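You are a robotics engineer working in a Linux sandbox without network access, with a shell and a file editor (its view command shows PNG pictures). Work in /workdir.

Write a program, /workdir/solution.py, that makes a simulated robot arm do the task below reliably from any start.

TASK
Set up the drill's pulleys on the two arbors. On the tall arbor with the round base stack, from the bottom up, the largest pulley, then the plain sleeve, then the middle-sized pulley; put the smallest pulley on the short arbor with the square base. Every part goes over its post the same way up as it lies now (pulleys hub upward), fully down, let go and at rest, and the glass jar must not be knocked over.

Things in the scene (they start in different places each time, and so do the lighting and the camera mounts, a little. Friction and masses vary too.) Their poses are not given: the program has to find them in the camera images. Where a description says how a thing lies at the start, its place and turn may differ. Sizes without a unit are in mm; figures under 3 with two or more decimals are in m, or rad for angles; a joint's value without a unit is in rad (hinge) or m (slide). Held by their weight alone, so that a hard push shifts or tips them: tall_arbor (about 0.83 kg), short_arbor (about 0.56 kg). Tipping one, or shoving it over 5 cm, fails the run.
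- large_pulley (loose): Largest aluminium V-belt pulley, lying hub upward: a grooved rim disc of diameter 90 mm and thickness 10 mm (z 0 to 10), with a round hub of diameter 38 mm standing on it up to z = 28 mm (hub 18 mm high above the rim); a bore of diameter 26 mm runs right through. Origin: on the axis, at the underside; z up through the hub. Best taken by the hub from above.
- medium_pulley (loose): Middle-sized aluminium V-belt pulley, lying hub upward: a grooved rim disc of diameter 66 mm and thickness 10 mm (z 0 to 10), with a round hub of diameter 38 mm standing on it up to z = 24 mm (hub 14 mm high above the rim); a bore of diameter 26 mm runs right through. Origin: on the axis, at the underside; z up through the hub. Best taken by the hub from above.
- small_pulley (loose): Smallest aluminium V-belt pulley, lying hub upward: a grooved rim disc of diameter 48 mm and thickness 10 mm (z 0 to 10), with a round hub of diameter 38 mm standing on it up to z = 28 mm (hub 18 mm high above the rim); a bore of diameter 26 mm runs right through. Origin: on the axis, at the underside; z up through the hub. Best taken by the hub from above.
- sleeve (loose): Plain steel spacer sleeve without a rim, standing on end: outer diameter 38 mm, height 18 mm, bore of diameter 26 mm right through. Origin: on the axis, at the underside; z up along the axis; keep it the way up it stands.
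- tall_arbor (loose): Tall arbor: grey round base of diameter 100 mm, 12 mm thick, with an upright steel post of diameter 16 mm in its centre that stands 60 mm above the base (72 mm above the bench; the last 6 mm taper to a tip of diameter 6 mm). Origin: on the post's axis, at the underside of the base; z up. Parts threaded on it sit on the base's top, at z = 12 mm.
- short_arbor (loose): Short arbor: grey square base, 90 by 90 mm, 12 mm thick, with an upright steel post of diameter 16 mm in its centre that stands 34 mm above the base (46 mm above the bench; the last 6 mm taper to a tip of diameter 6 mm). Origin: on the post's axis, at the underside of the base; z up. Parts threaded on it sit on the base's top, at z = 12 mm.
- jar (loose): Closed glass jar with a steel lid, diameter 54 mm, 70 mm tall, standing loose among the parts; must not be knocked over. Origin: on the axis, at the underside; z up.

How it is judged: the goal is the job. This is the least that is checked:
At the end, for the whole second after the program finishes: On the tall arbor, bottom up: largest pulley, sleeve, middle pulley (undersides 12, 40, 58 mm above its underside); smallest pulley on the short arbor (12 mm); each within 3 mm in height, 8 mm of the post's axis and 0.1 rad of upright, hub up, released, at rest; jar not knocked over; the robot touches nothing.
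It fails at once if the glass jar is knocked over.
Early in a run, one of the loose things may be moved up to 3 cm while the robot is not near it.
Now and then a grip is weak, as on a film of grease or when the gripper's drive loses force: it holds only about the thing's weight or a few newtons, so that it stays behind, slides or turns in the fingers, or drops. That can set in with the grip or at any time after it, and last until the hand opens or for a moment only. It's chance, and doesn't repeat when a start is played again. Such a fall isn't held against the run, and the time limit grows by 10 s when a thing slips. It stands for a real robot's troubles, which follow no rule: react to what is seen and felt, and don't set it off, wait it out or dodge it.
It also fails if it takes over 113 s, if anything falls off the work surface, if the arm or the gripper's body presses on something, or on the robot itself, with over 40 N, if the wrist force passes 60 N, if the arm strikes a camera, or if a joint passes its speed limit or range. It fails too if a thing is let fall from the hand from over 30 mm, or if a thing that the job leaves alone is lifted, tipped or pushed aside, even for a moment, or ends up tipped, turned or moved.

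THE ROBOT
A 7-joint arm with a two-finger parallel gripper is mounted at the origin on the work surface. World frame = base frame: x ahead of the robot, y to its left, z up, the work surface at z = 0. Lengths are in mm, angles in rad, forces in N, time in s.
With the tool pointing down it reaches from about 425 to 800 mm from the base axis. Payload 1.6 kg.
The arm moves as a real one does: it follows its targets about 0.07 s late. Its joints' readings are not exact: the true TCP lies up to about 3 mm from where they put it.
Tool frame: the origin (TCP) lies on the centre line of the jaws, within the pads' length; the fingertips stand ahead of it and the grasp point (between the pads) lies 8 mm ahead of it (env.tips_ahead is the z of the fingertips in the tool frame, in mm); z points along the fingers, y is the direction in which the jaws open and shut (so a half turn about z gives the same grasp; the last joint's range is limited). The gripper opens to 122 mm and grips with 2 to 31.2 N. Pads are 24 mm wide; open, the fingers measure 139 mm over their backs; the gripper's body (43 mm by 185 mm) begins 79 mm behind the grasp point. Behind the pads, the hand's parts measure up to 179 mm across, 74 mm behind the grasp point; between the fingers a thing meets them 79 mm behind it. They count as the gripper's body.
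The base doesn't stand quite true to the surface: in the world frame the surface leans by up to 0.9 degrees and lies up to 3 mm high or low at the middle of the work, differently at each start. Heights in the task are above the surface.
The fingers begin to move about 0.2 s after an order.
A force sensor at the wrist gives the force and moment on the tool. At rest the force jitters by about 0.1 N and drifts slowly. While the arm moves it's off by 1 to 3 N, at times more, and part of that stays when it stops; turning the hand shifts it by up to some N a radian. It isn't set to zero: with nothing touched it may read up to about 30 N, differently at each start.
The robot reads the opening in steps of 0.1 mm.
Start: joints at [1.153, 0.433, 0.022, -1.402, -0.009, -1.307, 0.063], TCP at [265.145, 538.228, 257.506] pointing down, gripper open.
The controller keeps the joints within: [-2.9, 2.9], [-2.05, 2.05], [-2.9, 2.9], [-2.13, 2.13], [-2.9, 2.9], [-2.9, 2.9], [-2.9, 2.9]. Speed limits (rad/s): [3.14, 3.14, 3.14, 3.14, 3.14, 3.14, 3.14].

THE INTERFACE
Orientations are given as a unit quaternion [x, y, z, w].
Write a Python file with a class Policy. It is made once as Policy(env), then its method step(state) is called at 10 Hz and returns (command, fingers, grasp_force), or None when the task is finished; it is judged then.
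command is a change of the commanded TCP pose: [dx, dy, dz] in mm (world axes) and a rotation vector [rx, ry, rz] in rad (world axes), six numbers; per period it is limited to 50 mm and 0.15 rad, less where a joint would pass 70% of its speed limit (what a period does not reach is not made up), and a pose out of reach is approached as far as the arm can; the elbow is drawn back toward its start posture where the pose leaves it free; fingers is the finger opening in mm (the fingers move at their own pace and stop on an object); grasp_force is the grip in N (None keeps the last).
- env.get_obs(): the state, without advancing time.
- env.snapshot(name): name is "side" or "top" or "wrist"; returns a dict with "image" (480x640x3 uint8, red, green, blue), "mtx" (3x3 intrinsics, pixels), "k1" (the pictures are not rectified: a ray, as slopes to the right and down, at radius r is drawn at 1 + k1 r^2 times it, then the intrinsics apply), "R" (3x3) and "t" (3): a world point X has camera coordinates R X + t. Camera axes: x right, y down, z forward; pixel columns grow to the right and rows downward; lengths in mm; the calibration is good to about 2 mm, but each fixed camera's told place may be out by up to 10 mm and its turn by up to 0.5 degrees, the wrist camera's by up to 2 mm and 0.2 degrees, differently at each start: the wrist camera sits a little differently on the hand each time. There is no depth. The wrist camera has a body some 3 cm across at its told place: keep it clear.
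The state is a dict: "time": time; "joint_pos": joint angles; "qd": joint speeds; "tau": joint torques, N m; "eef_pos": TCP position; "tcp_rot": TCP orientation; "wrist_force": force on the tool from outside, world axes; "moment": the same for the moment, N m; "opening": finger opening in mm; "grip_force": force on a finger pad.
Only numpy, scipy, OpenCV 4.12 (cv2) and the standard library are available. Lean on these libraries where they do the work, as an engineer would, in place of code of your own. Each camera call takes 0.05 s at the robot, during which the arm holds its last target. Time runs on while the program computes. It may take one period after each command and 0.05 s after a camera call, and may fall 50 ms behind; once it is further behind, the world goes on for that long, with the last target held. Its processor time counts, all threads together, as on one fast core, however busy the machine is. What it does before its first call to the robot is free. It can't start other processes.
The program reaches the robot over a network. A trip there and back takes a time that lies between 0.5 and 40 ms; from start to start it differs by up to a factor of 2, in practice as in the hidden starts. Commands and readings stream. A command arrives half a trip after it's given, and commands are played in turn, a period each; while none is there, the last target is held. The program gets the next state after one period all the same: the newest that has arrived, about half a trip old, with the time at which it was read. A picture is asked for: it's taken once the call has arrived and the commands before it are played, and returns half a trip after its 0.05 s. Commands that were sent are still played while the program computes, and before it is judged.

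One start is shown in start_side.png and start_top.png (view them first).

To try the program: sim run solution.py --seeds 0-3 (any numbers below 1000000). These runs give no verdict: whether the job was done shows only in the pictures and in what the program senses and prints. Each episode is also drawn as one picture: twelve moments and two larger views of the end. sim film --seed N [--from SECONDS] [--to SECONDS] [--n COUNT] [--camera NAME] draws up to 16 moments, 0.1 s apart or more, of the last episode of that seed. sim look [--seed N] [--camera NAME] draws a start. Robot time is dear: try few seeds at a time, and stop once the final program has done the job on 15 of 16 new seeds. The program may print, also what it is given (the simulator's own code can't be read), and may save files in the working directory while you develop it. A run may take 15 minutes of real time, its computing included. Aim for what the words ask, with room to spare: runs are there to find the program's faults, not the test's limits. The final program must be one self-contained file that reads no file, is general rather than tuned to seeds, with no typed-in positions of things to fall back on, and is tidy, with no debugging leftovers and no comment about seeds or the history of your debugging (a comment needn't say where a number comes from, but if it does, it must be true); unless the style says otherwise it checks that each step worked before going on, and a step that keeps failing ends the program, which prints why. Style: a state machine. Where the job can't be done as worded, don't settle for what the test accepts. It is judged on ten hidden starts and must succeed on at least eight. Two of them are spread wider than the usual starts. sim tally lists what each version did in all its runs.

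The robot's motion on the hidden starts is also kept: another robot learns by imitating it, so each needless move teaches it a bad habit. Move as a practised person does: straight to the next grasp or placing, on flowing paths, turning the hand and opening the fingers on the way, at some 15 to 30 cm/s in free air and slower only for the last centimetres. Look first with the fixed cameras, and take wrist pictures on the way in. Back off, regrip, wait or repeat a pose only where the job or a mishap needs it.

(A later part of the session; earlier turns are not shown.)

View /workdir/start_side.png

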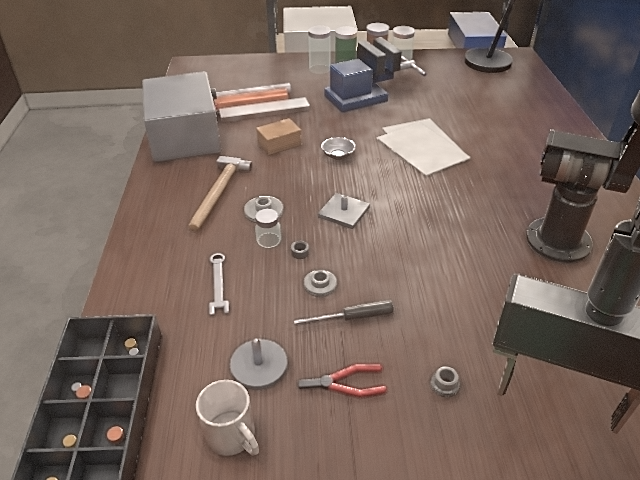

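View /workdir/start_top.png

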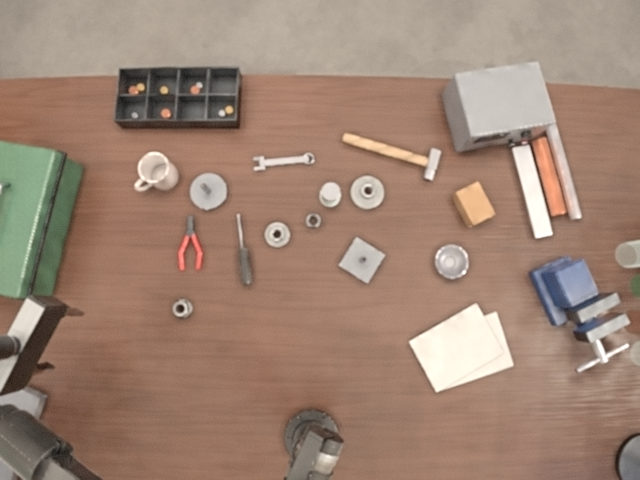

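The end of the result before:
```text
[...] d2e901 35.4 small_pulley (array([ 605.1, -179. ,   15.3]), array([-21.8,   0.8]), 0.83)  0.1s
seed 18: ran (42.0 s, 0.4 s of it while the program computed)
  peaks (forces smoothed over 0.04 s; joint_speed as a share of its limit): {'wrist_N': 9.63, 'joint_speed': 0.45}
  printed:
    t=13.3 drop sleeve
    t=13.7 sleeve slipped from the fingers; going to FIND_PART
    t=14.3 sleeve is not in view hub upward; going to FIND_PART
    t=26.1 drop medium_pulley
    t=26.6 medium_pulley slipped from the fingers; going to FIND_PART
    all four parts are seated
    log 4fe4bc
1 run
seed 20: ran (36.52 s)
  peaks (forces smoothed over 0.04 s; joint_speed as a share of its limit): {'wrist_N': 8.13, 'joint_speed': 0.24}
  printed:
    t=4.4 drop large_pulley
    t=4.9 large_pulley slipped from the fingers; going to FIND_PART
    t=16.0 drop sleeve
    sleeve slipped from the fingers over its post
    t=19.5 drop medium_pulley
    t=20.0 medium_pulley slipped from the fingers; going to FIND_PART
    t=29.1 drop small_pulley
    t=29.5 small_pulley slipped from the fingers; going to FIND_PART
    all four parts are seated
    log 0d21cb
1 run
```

```bash
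cd /workdir; md5sum solution.py; sim run solution.py --seeds 2000-2007 | tee f1 | grep -v drawn
```

```text
7d32b2f4280277e9bf378812a8cfa630  solution.py
seed 2000: ran (28.81 s, 0.24 s of it while the program computed)
  peaks (forces smoothed over 0.04 s; joint_speed as a share of its limit): {'wrist_N': 9.71, 'joint_speed': 0.25}
  printed:
    all four parts are seated
seed 2001: ran (34.39 s, 0.36 s of it while the program computed)
  peaks (forces smoothed over 0.04 s; joint_speed as a share of its limit): {'wrist_N': 8.54, 'joint_speed': 0.27}
  printed:
    all four parts are seated
seed 2002: ran (31.29 s, 0.25 s of it while the program computed)
  peaks (forces smoothed over 0.04 s; joint_speed as a share of its limit): {'wrist_N': 14.04, 'joint_speed': 0.24}
  printed:
    all four parts are seated
seed 2003: ran (28.92 s, 0.45 s of it while the program computed)
  peaks (forces smoothed over 0.04 s; joint_speed as a share of its limit): {'wrist_N': 5.98, 'joint_speed': 0.22}
  printed:
    all four parts are seated
seed 2004: ran (28.51 s, 0.07 s of it while the program computed)
  peaks (forces smoothed over 0.04 s; joint_speed as a share of its limit): {'wrist_N': 8.53, 'joint_speed': 0.24}
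  printed:
    all four parts are seated
seed 2005: ran (32.52 s, 0.21 s of it while the program computed)
  peaks (forces smoothed over 0.04 s; joint_speed as a share of its limit): {'wrist_N': 10.5, 'joint_speed': 0.4}
  printed:
    all four parts are seated
seed 2006: ran (31.7 s, 0.13 s of it while the program computed)
  peaks (forces smoothed over 0.04 s; joint_speed as a share of its limit): {'wrist_N': 7.61, 'joint_speed': 0.3}
  printed:
    all four parts are seated
seed 2007: ran (27.97 s, 0.37 s of it while the program computed)
  peaks (forces smoothed over 0.04 s; joint_speed as a share of its limit): {'wrist_N': 9.27, 'joint_speed': 0.48}
  printed:
    all four parts are seated
8 run
```

```bash
cd /workdir && md5sum solution.py && cat f1 | tail -40 && sim run solution.py --seeds 2008-2015 > f2 2>&1; cat f2
```

```text
7d32b2f4280277e9bf378812a8cfa630  solution.py
  peaks (forces smoothed over 0.04 s; joint_speed as a share of its limit): {'wrist_N': 9.71, 'joint_speed': 0.25}
  printed:
    all four parts are seated
seed 2001: ran (34.39 s, 0.36 s of it while the program computed)
  peaks (forces smoothed over 0.04 s; joint_speed as a share of its limit): {'wrist_N': 8.54, 'joint_speed': 0.27}
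  printed:
    all four parts are seated
seed 2002: ran (31.29 s, 0.25 s of it while the program computed)
  peaks (forces smoothed over 0.04 s; joint_speed as a share of its limit): {'wrist_N': 14.04, 'joint_speed': 0.24}
  printed:
    all four parts are seated
seed 2003: ran (28.92 s, 0.45 s of it while the program computed)
  peaks (forces smoothed over 0.04 s; joint_speed as a share of its limit): {'wrist_N': 5.98, 'joint_speed': 0.22}
  printed:
    all four parts are seated
seed 2004: ran (28.51 s, 0.07 s of it while the program computed)
  peaks (forces smoothed over 0.04 s; joint_speed as a share of its limit): {'wrist_N': 8.53, 'joint_speed': 0.24}
  printed:
    all four parts are seated
seed 2005: ran (32.52 s, 0.21 s of it while the program computed)
  peaks (forces smoothed over 0.04 s; joint_speed as a share of its limit): {'wrist_N': 10.5, 'joint_speed': 0.4}
  printed:
    all four parts are seated
seed 2006: ran (31.7 s, 0.13 s of it while the program computed)
  peaks (forces smoothed over 0.04 s; joint_speed as a share of its limit): {'wrist_N': 7.61, 'joint_speed': 0.3}
  printed:
    all four parts are seated
seed 2007: ran (27.97 s, 0.37 s of it while the program computed)
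  peaks (forces smoothed over 0.04 s; joint_speed as a share of its limit): {'wrist_N': 9.27, 'joint_speed': 0.48}
  printed:
    all four parts are seated
seed 2000 drawn, picture: /workdir/pics/film_56_2000.png
seed 2001 drawn, picture: /workdir/pics/film_56_2001.png
seed 2002 drawn, picture: /workdir/pics/film_56_2002.png
seed 2003 drawn, picture: /workdir/pics/film_56_2003.png
seed 2004 drawn, picture: /workdir/pics/film_56_2004.png
seed 2005 drawn, picture: /workdir/pics/film_56_2005.png
seed 2006 drawn, picture: /workdir/pics/film_56_2006.png
seed 2007 drawn, picture: /workdir/pics/film_56_2007.png
8 run
seed 2008: ran (31.84 s, 0.17 s of it while the program computed)
  peaks (forces smoothed over 0.04 s; joint_speed as a share of its limit): {'wrist_N': 9.74, 'joint_speed': 0.23}
  printed:
    all four parts are seated
seed 2009: ran (30.12 s, 0.27 s of it while the program computed)
  peaks (forces smoothed over 0.04 s; joint_speed as a share of its limit): {'wrist_N': 14.28, 'joint_speed': 0.19}
  printed:
    all four parts are seated
seed 2010: ran (35.01 s, 0.37 s of it while the program computed)
  peaks (forces smoothed over 0.04 s; joint_speed as a share of its limit): {'wrist_N': 12.91, 'joint_speed': 0.35}
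  printed:
    sleeve slipped from the fingers; going to FIND_PART
    all four parts are seated
seed 2011: ran (31.87 s, 0.17 s of it while the program computed)
  peaks (forces smoothed over 0.04 s; joint_speed as a share of its limit): {'wrist_N': 9.28, 'joint_speed': 0.31}
  printed:
    all four parts are seated
seed 2012: ran (28.17 s)
  peaks (forces smoothed over 0.04 s; joint_speed as a share of its limit): {'wrist_N': 10.21, 'joint_speed': 0.32}
  printed:
    all four parts are seated
seed 2013: ran (33.98 s, 0.06 s of it while the program computed)
  peaks (forces smoothed over 0.04 s; joint_speed as a share of its limit): {'wrist_N': 13.5, 'joint_speed': 0.37}
  printed:
    all four parts are seated
seed 2014: ran (30.63 s, 0.15 s of it while the program computed)
  peaks (forces smoothed over 0.04 s; joint_speed as a share of its limit): {'wrist_N': 6.66, 'joint_speed': 0.25}
  printed:
    all four parts are seated
seed 2015: ran (33.03 s, 0.15 s of it while the program computed)
  peaks (forces smoothed over 0.04 s; joint_speed as a share of its limit): {'wrist_N': 11.16, 'joint_speed': 0.25}
  printed:
    all four parts are seated
seed 2008 drawn, picture: /workdir/pics/film_64_2008.png
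seed 2009 drawn, picture: /workdir/pics/film_64_2009.png
seed 2010 drawn, picture: /workdir/pics/film_64_2010.png
seed 2011 drawn, picture: /workdir/pics/film_64_2011.png
seed 2012 drawn, picture: /workdir/pics/film_64_2012.png
seed 2013 drawn, picture: /workdir/pics/film_64_2013.png
seed 2014 drawn, picture: /workdir/pics/film_64_2014.png
seed 2015 drawn, picture: /workdir/pics/film_64_2015.png
8 run
```

```bash
cd /workdir && python3 -c "
import cv2,numpy as np,glob
fs=[f'pics/film_56_{s}.png' for s in range(2000,2008)]+[f'pics/film_64_{s}.png' for s in range(2008,2016)]
ims=[cv2.imread(f) for f in fs];print(ims[0].shape)
for k in range(4):
    cv2.imwrite(f'end{k}.png',np.vstack([i[675:] for i in ims[4*k:4*k+4]]))
print(cv2.imread('end0.png').shape)
"; sim tally | tail -30
```

View /workdir/pics/film_64_2010.png

```text
(1125, 1200, 3)
(1800, 1200, 3)
versions 1-5: 11 runs
version 6, dbg.py: 6 runs, on seeds 4-9; peak wrist force 13 N, highest fall 0 mm, largest shift of a thing to be left alone 0 mm
version 7, fault.py: 3 runs, on seeds 5-7; peak wrist force 10 N, highest fall 80 mm, largest shift of a thing to be left alone 41 mm
version 8, fault.py: 4 runs, on seeds 10-13; peak wrist force 9 N, highest fall 70 mm, largest shift of a thing to be left alone 2 mm
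version 9, fault.py: 1 runs, on seeds 2; peak wrist force 7 N, highest fall 0 mm, largest shift of a thing to be left alone 0 mm
version 10, dbg.py: 4 runs, on seeds 14-17; peak wrist force 14 N, highest fall 0 mm, largest shift of a thing to be left alone 1 mm
version 11, solution.py: 8 runs, on seeds 1000-1007; peak wrist force 14 N, highest fall 0 mm, largest shift of a thing to be left alone 0 mm
version 12, dbg.py: 3 runs, on seeds 1002-1003,1006; peak wrist force 11 N, highest fall 0 mm, largest shift of a thing to be left alone 0 mm
version 13, dbg.py: 4 runs, on seeds 1002-1004,1006; peak wrist force 16 N, highest fall 0 mm, largest shift of a thing to be left alone 0 mm
version 14, fault.py: 2 runs, on seeds 18-19; peak wrist force 9 N, highest fall 81 mm, largest shift of a thing to be left alone 0 mm
version 15, fault.py: 1 runs, on seeds 18; peak wrist force 10 N, highest fall 87 mm, largest shift of a thing to be left alone 0 mm
version 16, fault.py: 1 runs, on seeds 20; peak wrist force 8 N, highest fall 43 mm, largest shift of a thing to be left alone 0 mm
version 17, solution.py as it stands: 16 runs, on seeds 2000-2015; peak wrist force 14 N, highest fall 0 mm, largest shift of a thing to be left alone 0 mm
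```

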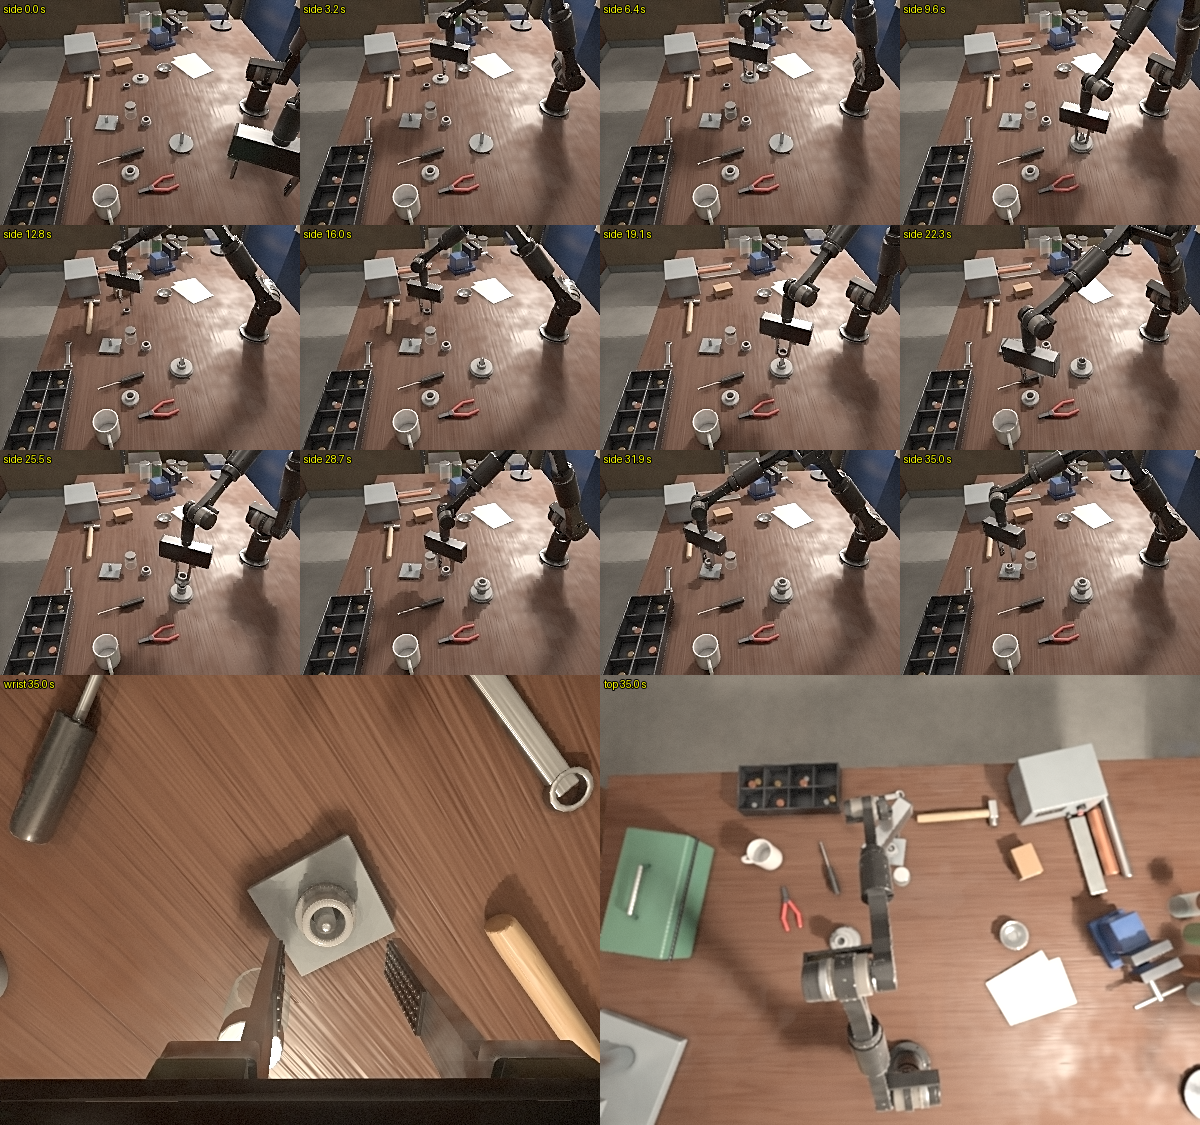

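```bash
cd /workdir && python3 -c "
import cv2,numpy as np
S=range(2000,2016)
ims=[cv2.imread(f'pics/film_{56 if s<2008 else 64}_{s}.png') for s in S]
def lab(i,s):
    i=i.copy();cv2.putText(i,str(s),(5,i.shape[0]-8),0,0.7,(0,255,255),2);return i
side=[lab(cv2.resize(i[490:660,940:1160],None,fx=3,fy=3,interpolation=cv2.INTER_CUBIC),s) for i,s in zip(ims,S)]
for k in range(2):
    t=side[8*k:8*k+8]+[np.zeros_like(side[0])]
    cv2.imwrite(f'end{k}.png',np.vstack([np.hstack(t[3*r:3*r+3]) for r in range(3)]))
w=[lab(i[760:1020,170:480],s) for i,s in zip(ims,S)]
cv2.imwrite('end2.png',np.vstack([np.hstack(w[4*r:4*r+4]) for r in range(4)]))
"
```

View /workdir/end0.png

View /workdir/end1.png

View /workdir/end2.png

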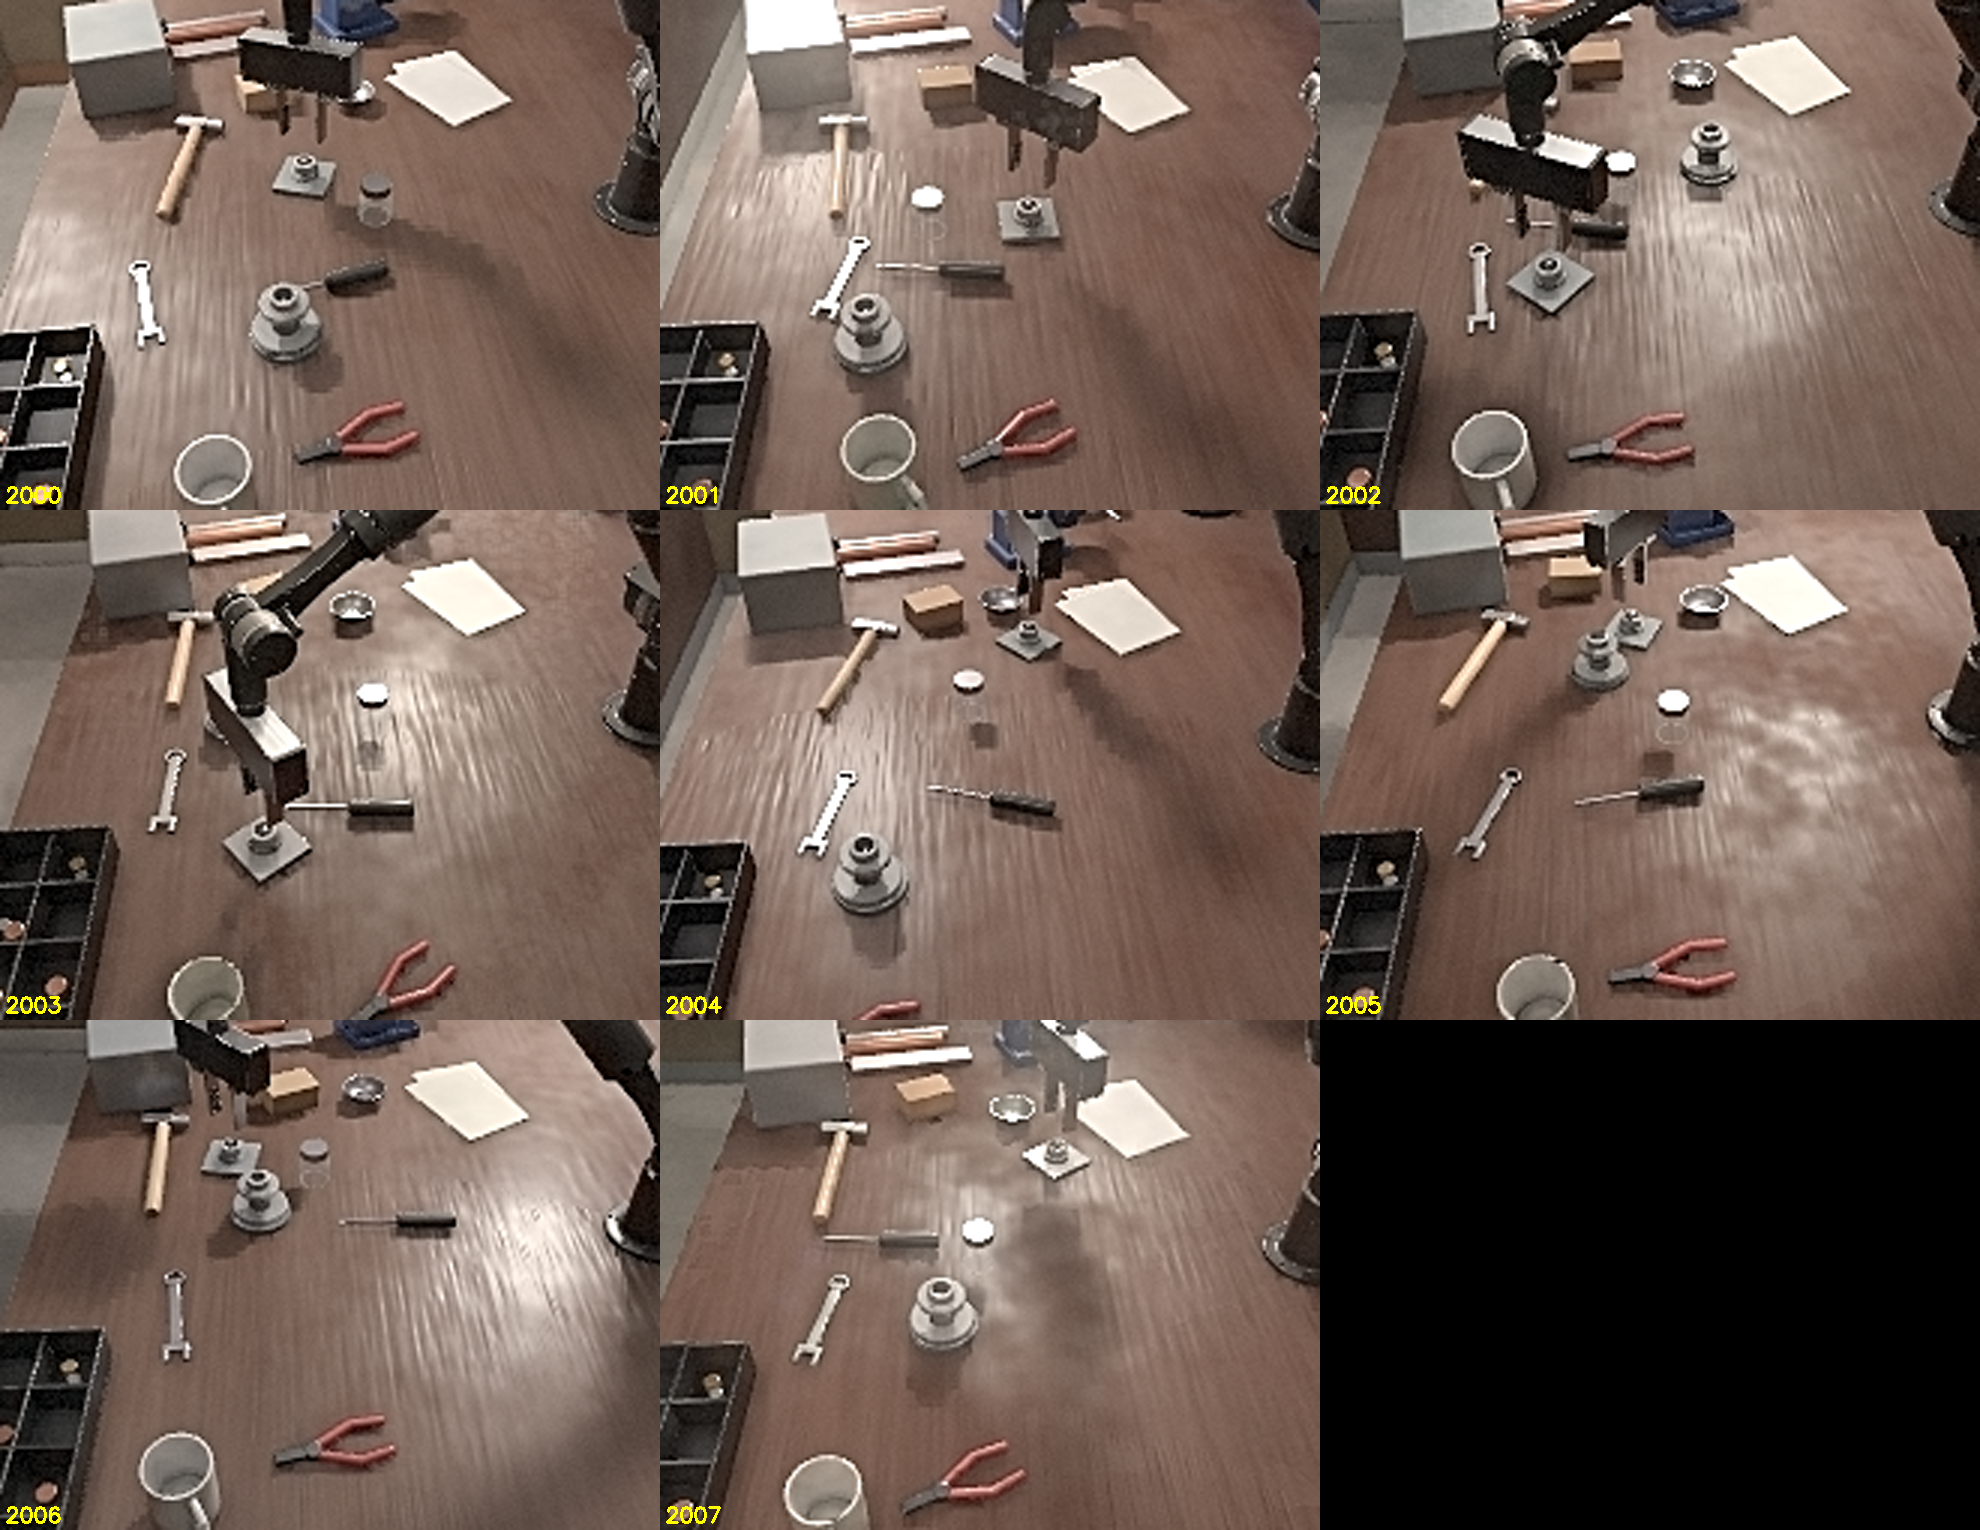

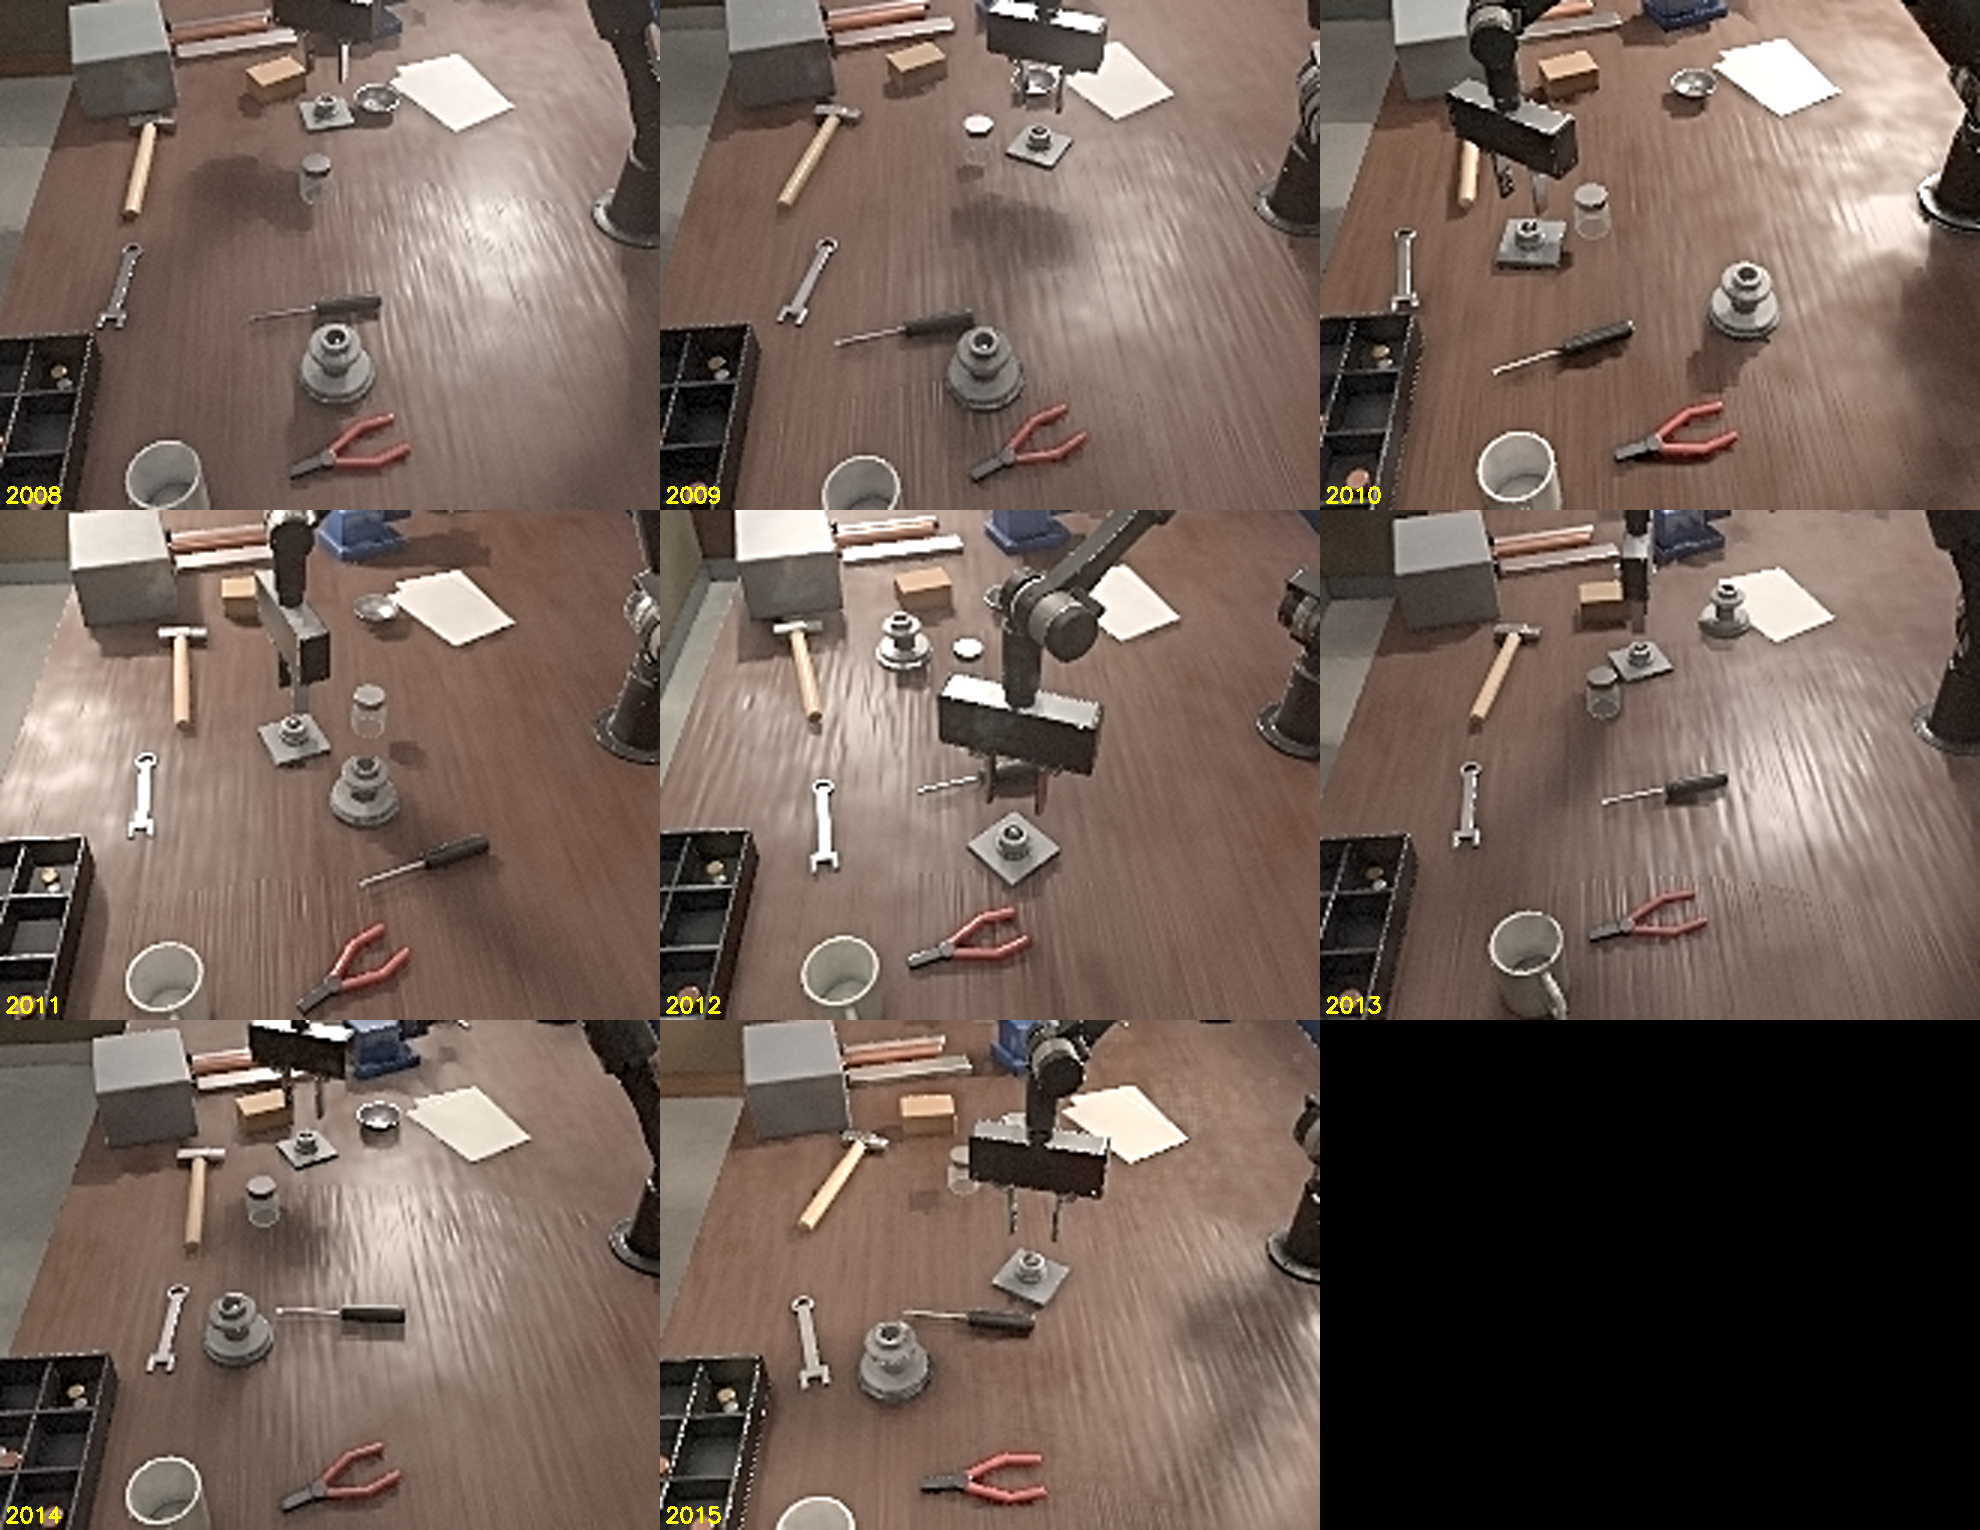

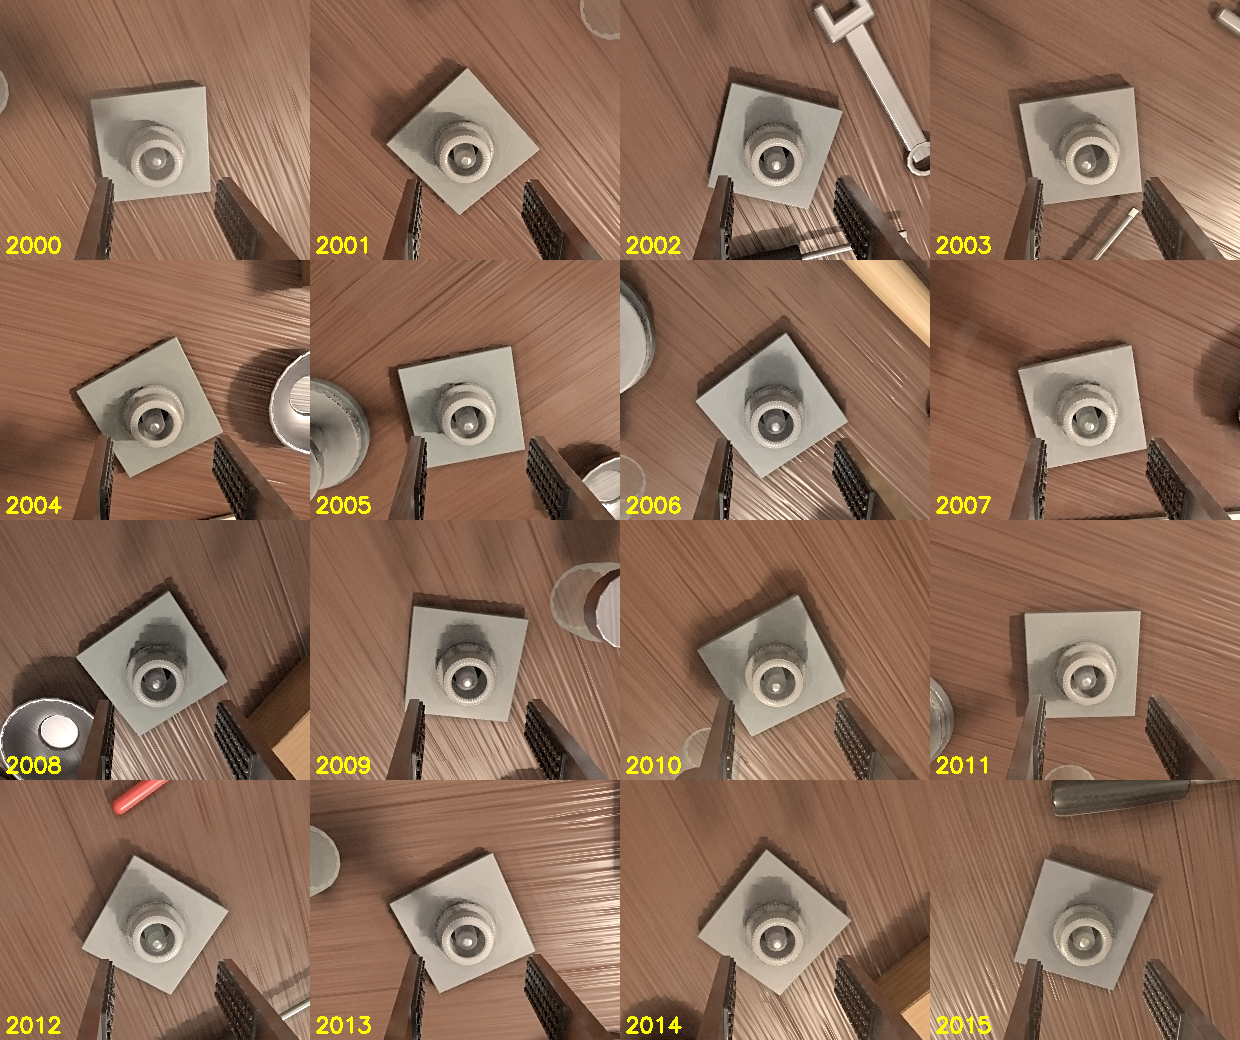

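View /workdir/pics/film_56_2003.png

```bash
cd /workdir && md5sum solution.py; sim tally --help 2>&1 | head; grep -nE "open\(|^import|^from|seed" solution.py
```

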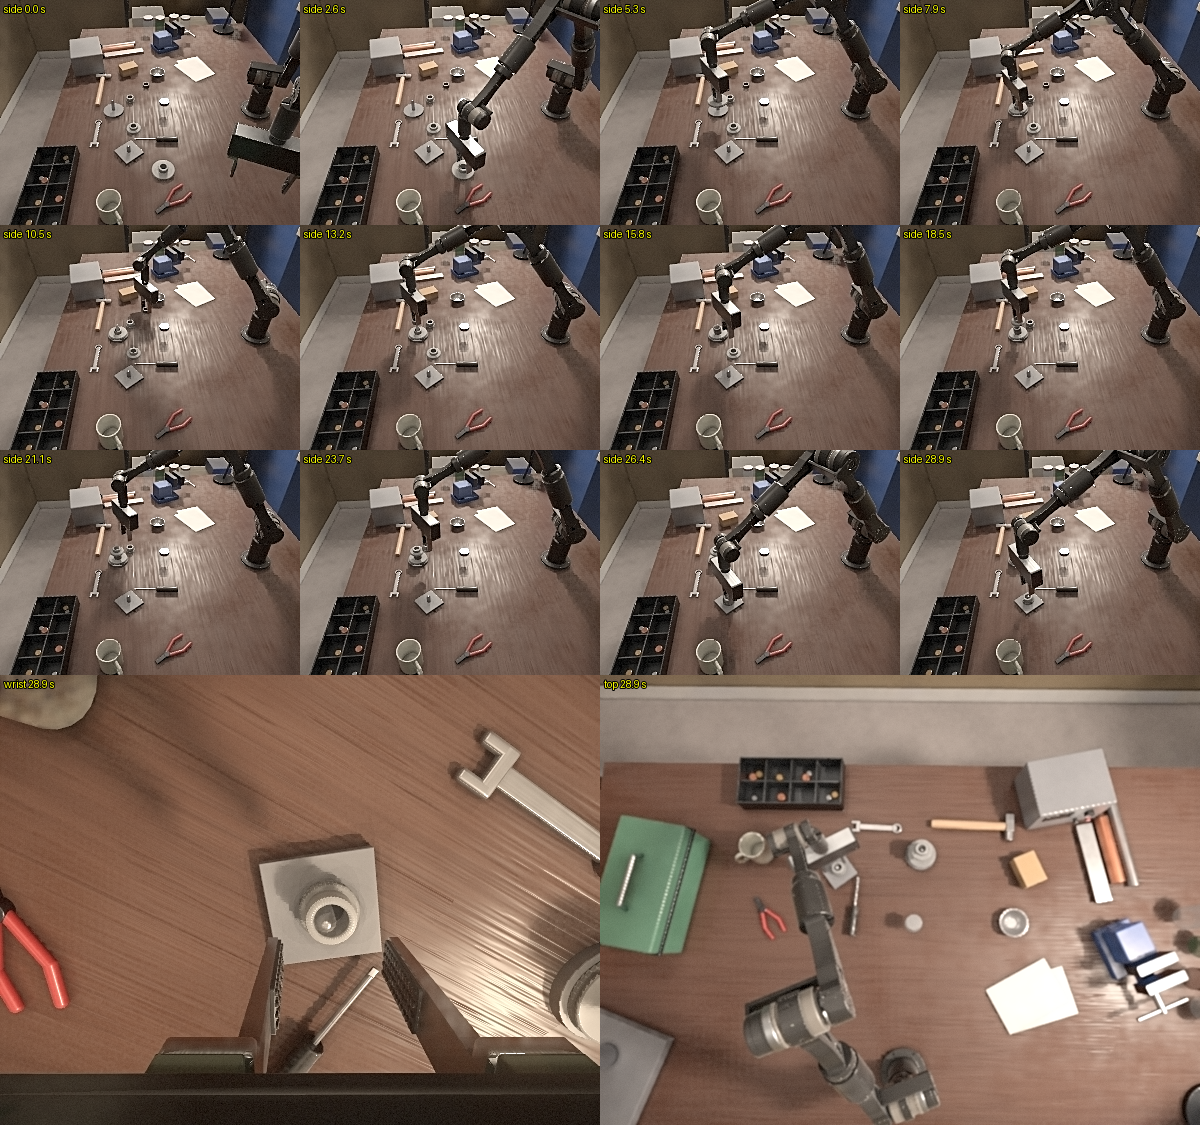

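```text
7d32b2f4280277e9bf378812a8cfa630  solution.py
usage: sim tally [-h] [program]

positional arguments:
  program

options:
  -h, --help  show this help message and exit
8:from collections import Counter, deque, namedtuple
9:from enum import Enum, auto
11:import cv2
12:import numpy as np
13:from numpy.lib.stride_tricks import sliding_window_view
14:from numpy.linalg import norm
15:from scipy.optimize import linear_sum_assignment
16:from scipy.signal import fftconvolve
17:from scipy.spatial import cKDTree
18:from scipy.spatial.transform import Rotation
352:    def is_open(self, pixels):
359:        return bench.grid[covered & self.is_open(bench.pixels) & (norm(bench.grid - xy, axis=2) < 70)]
372:        grain, is_open = sample(self.grain, pixels / 2 - 0.25), self.is_open(pixels)
377:            is_open = self.is_open(inner) & self.is_open(outer)
408:            is_open = self.is_open(strips).all(1)
```

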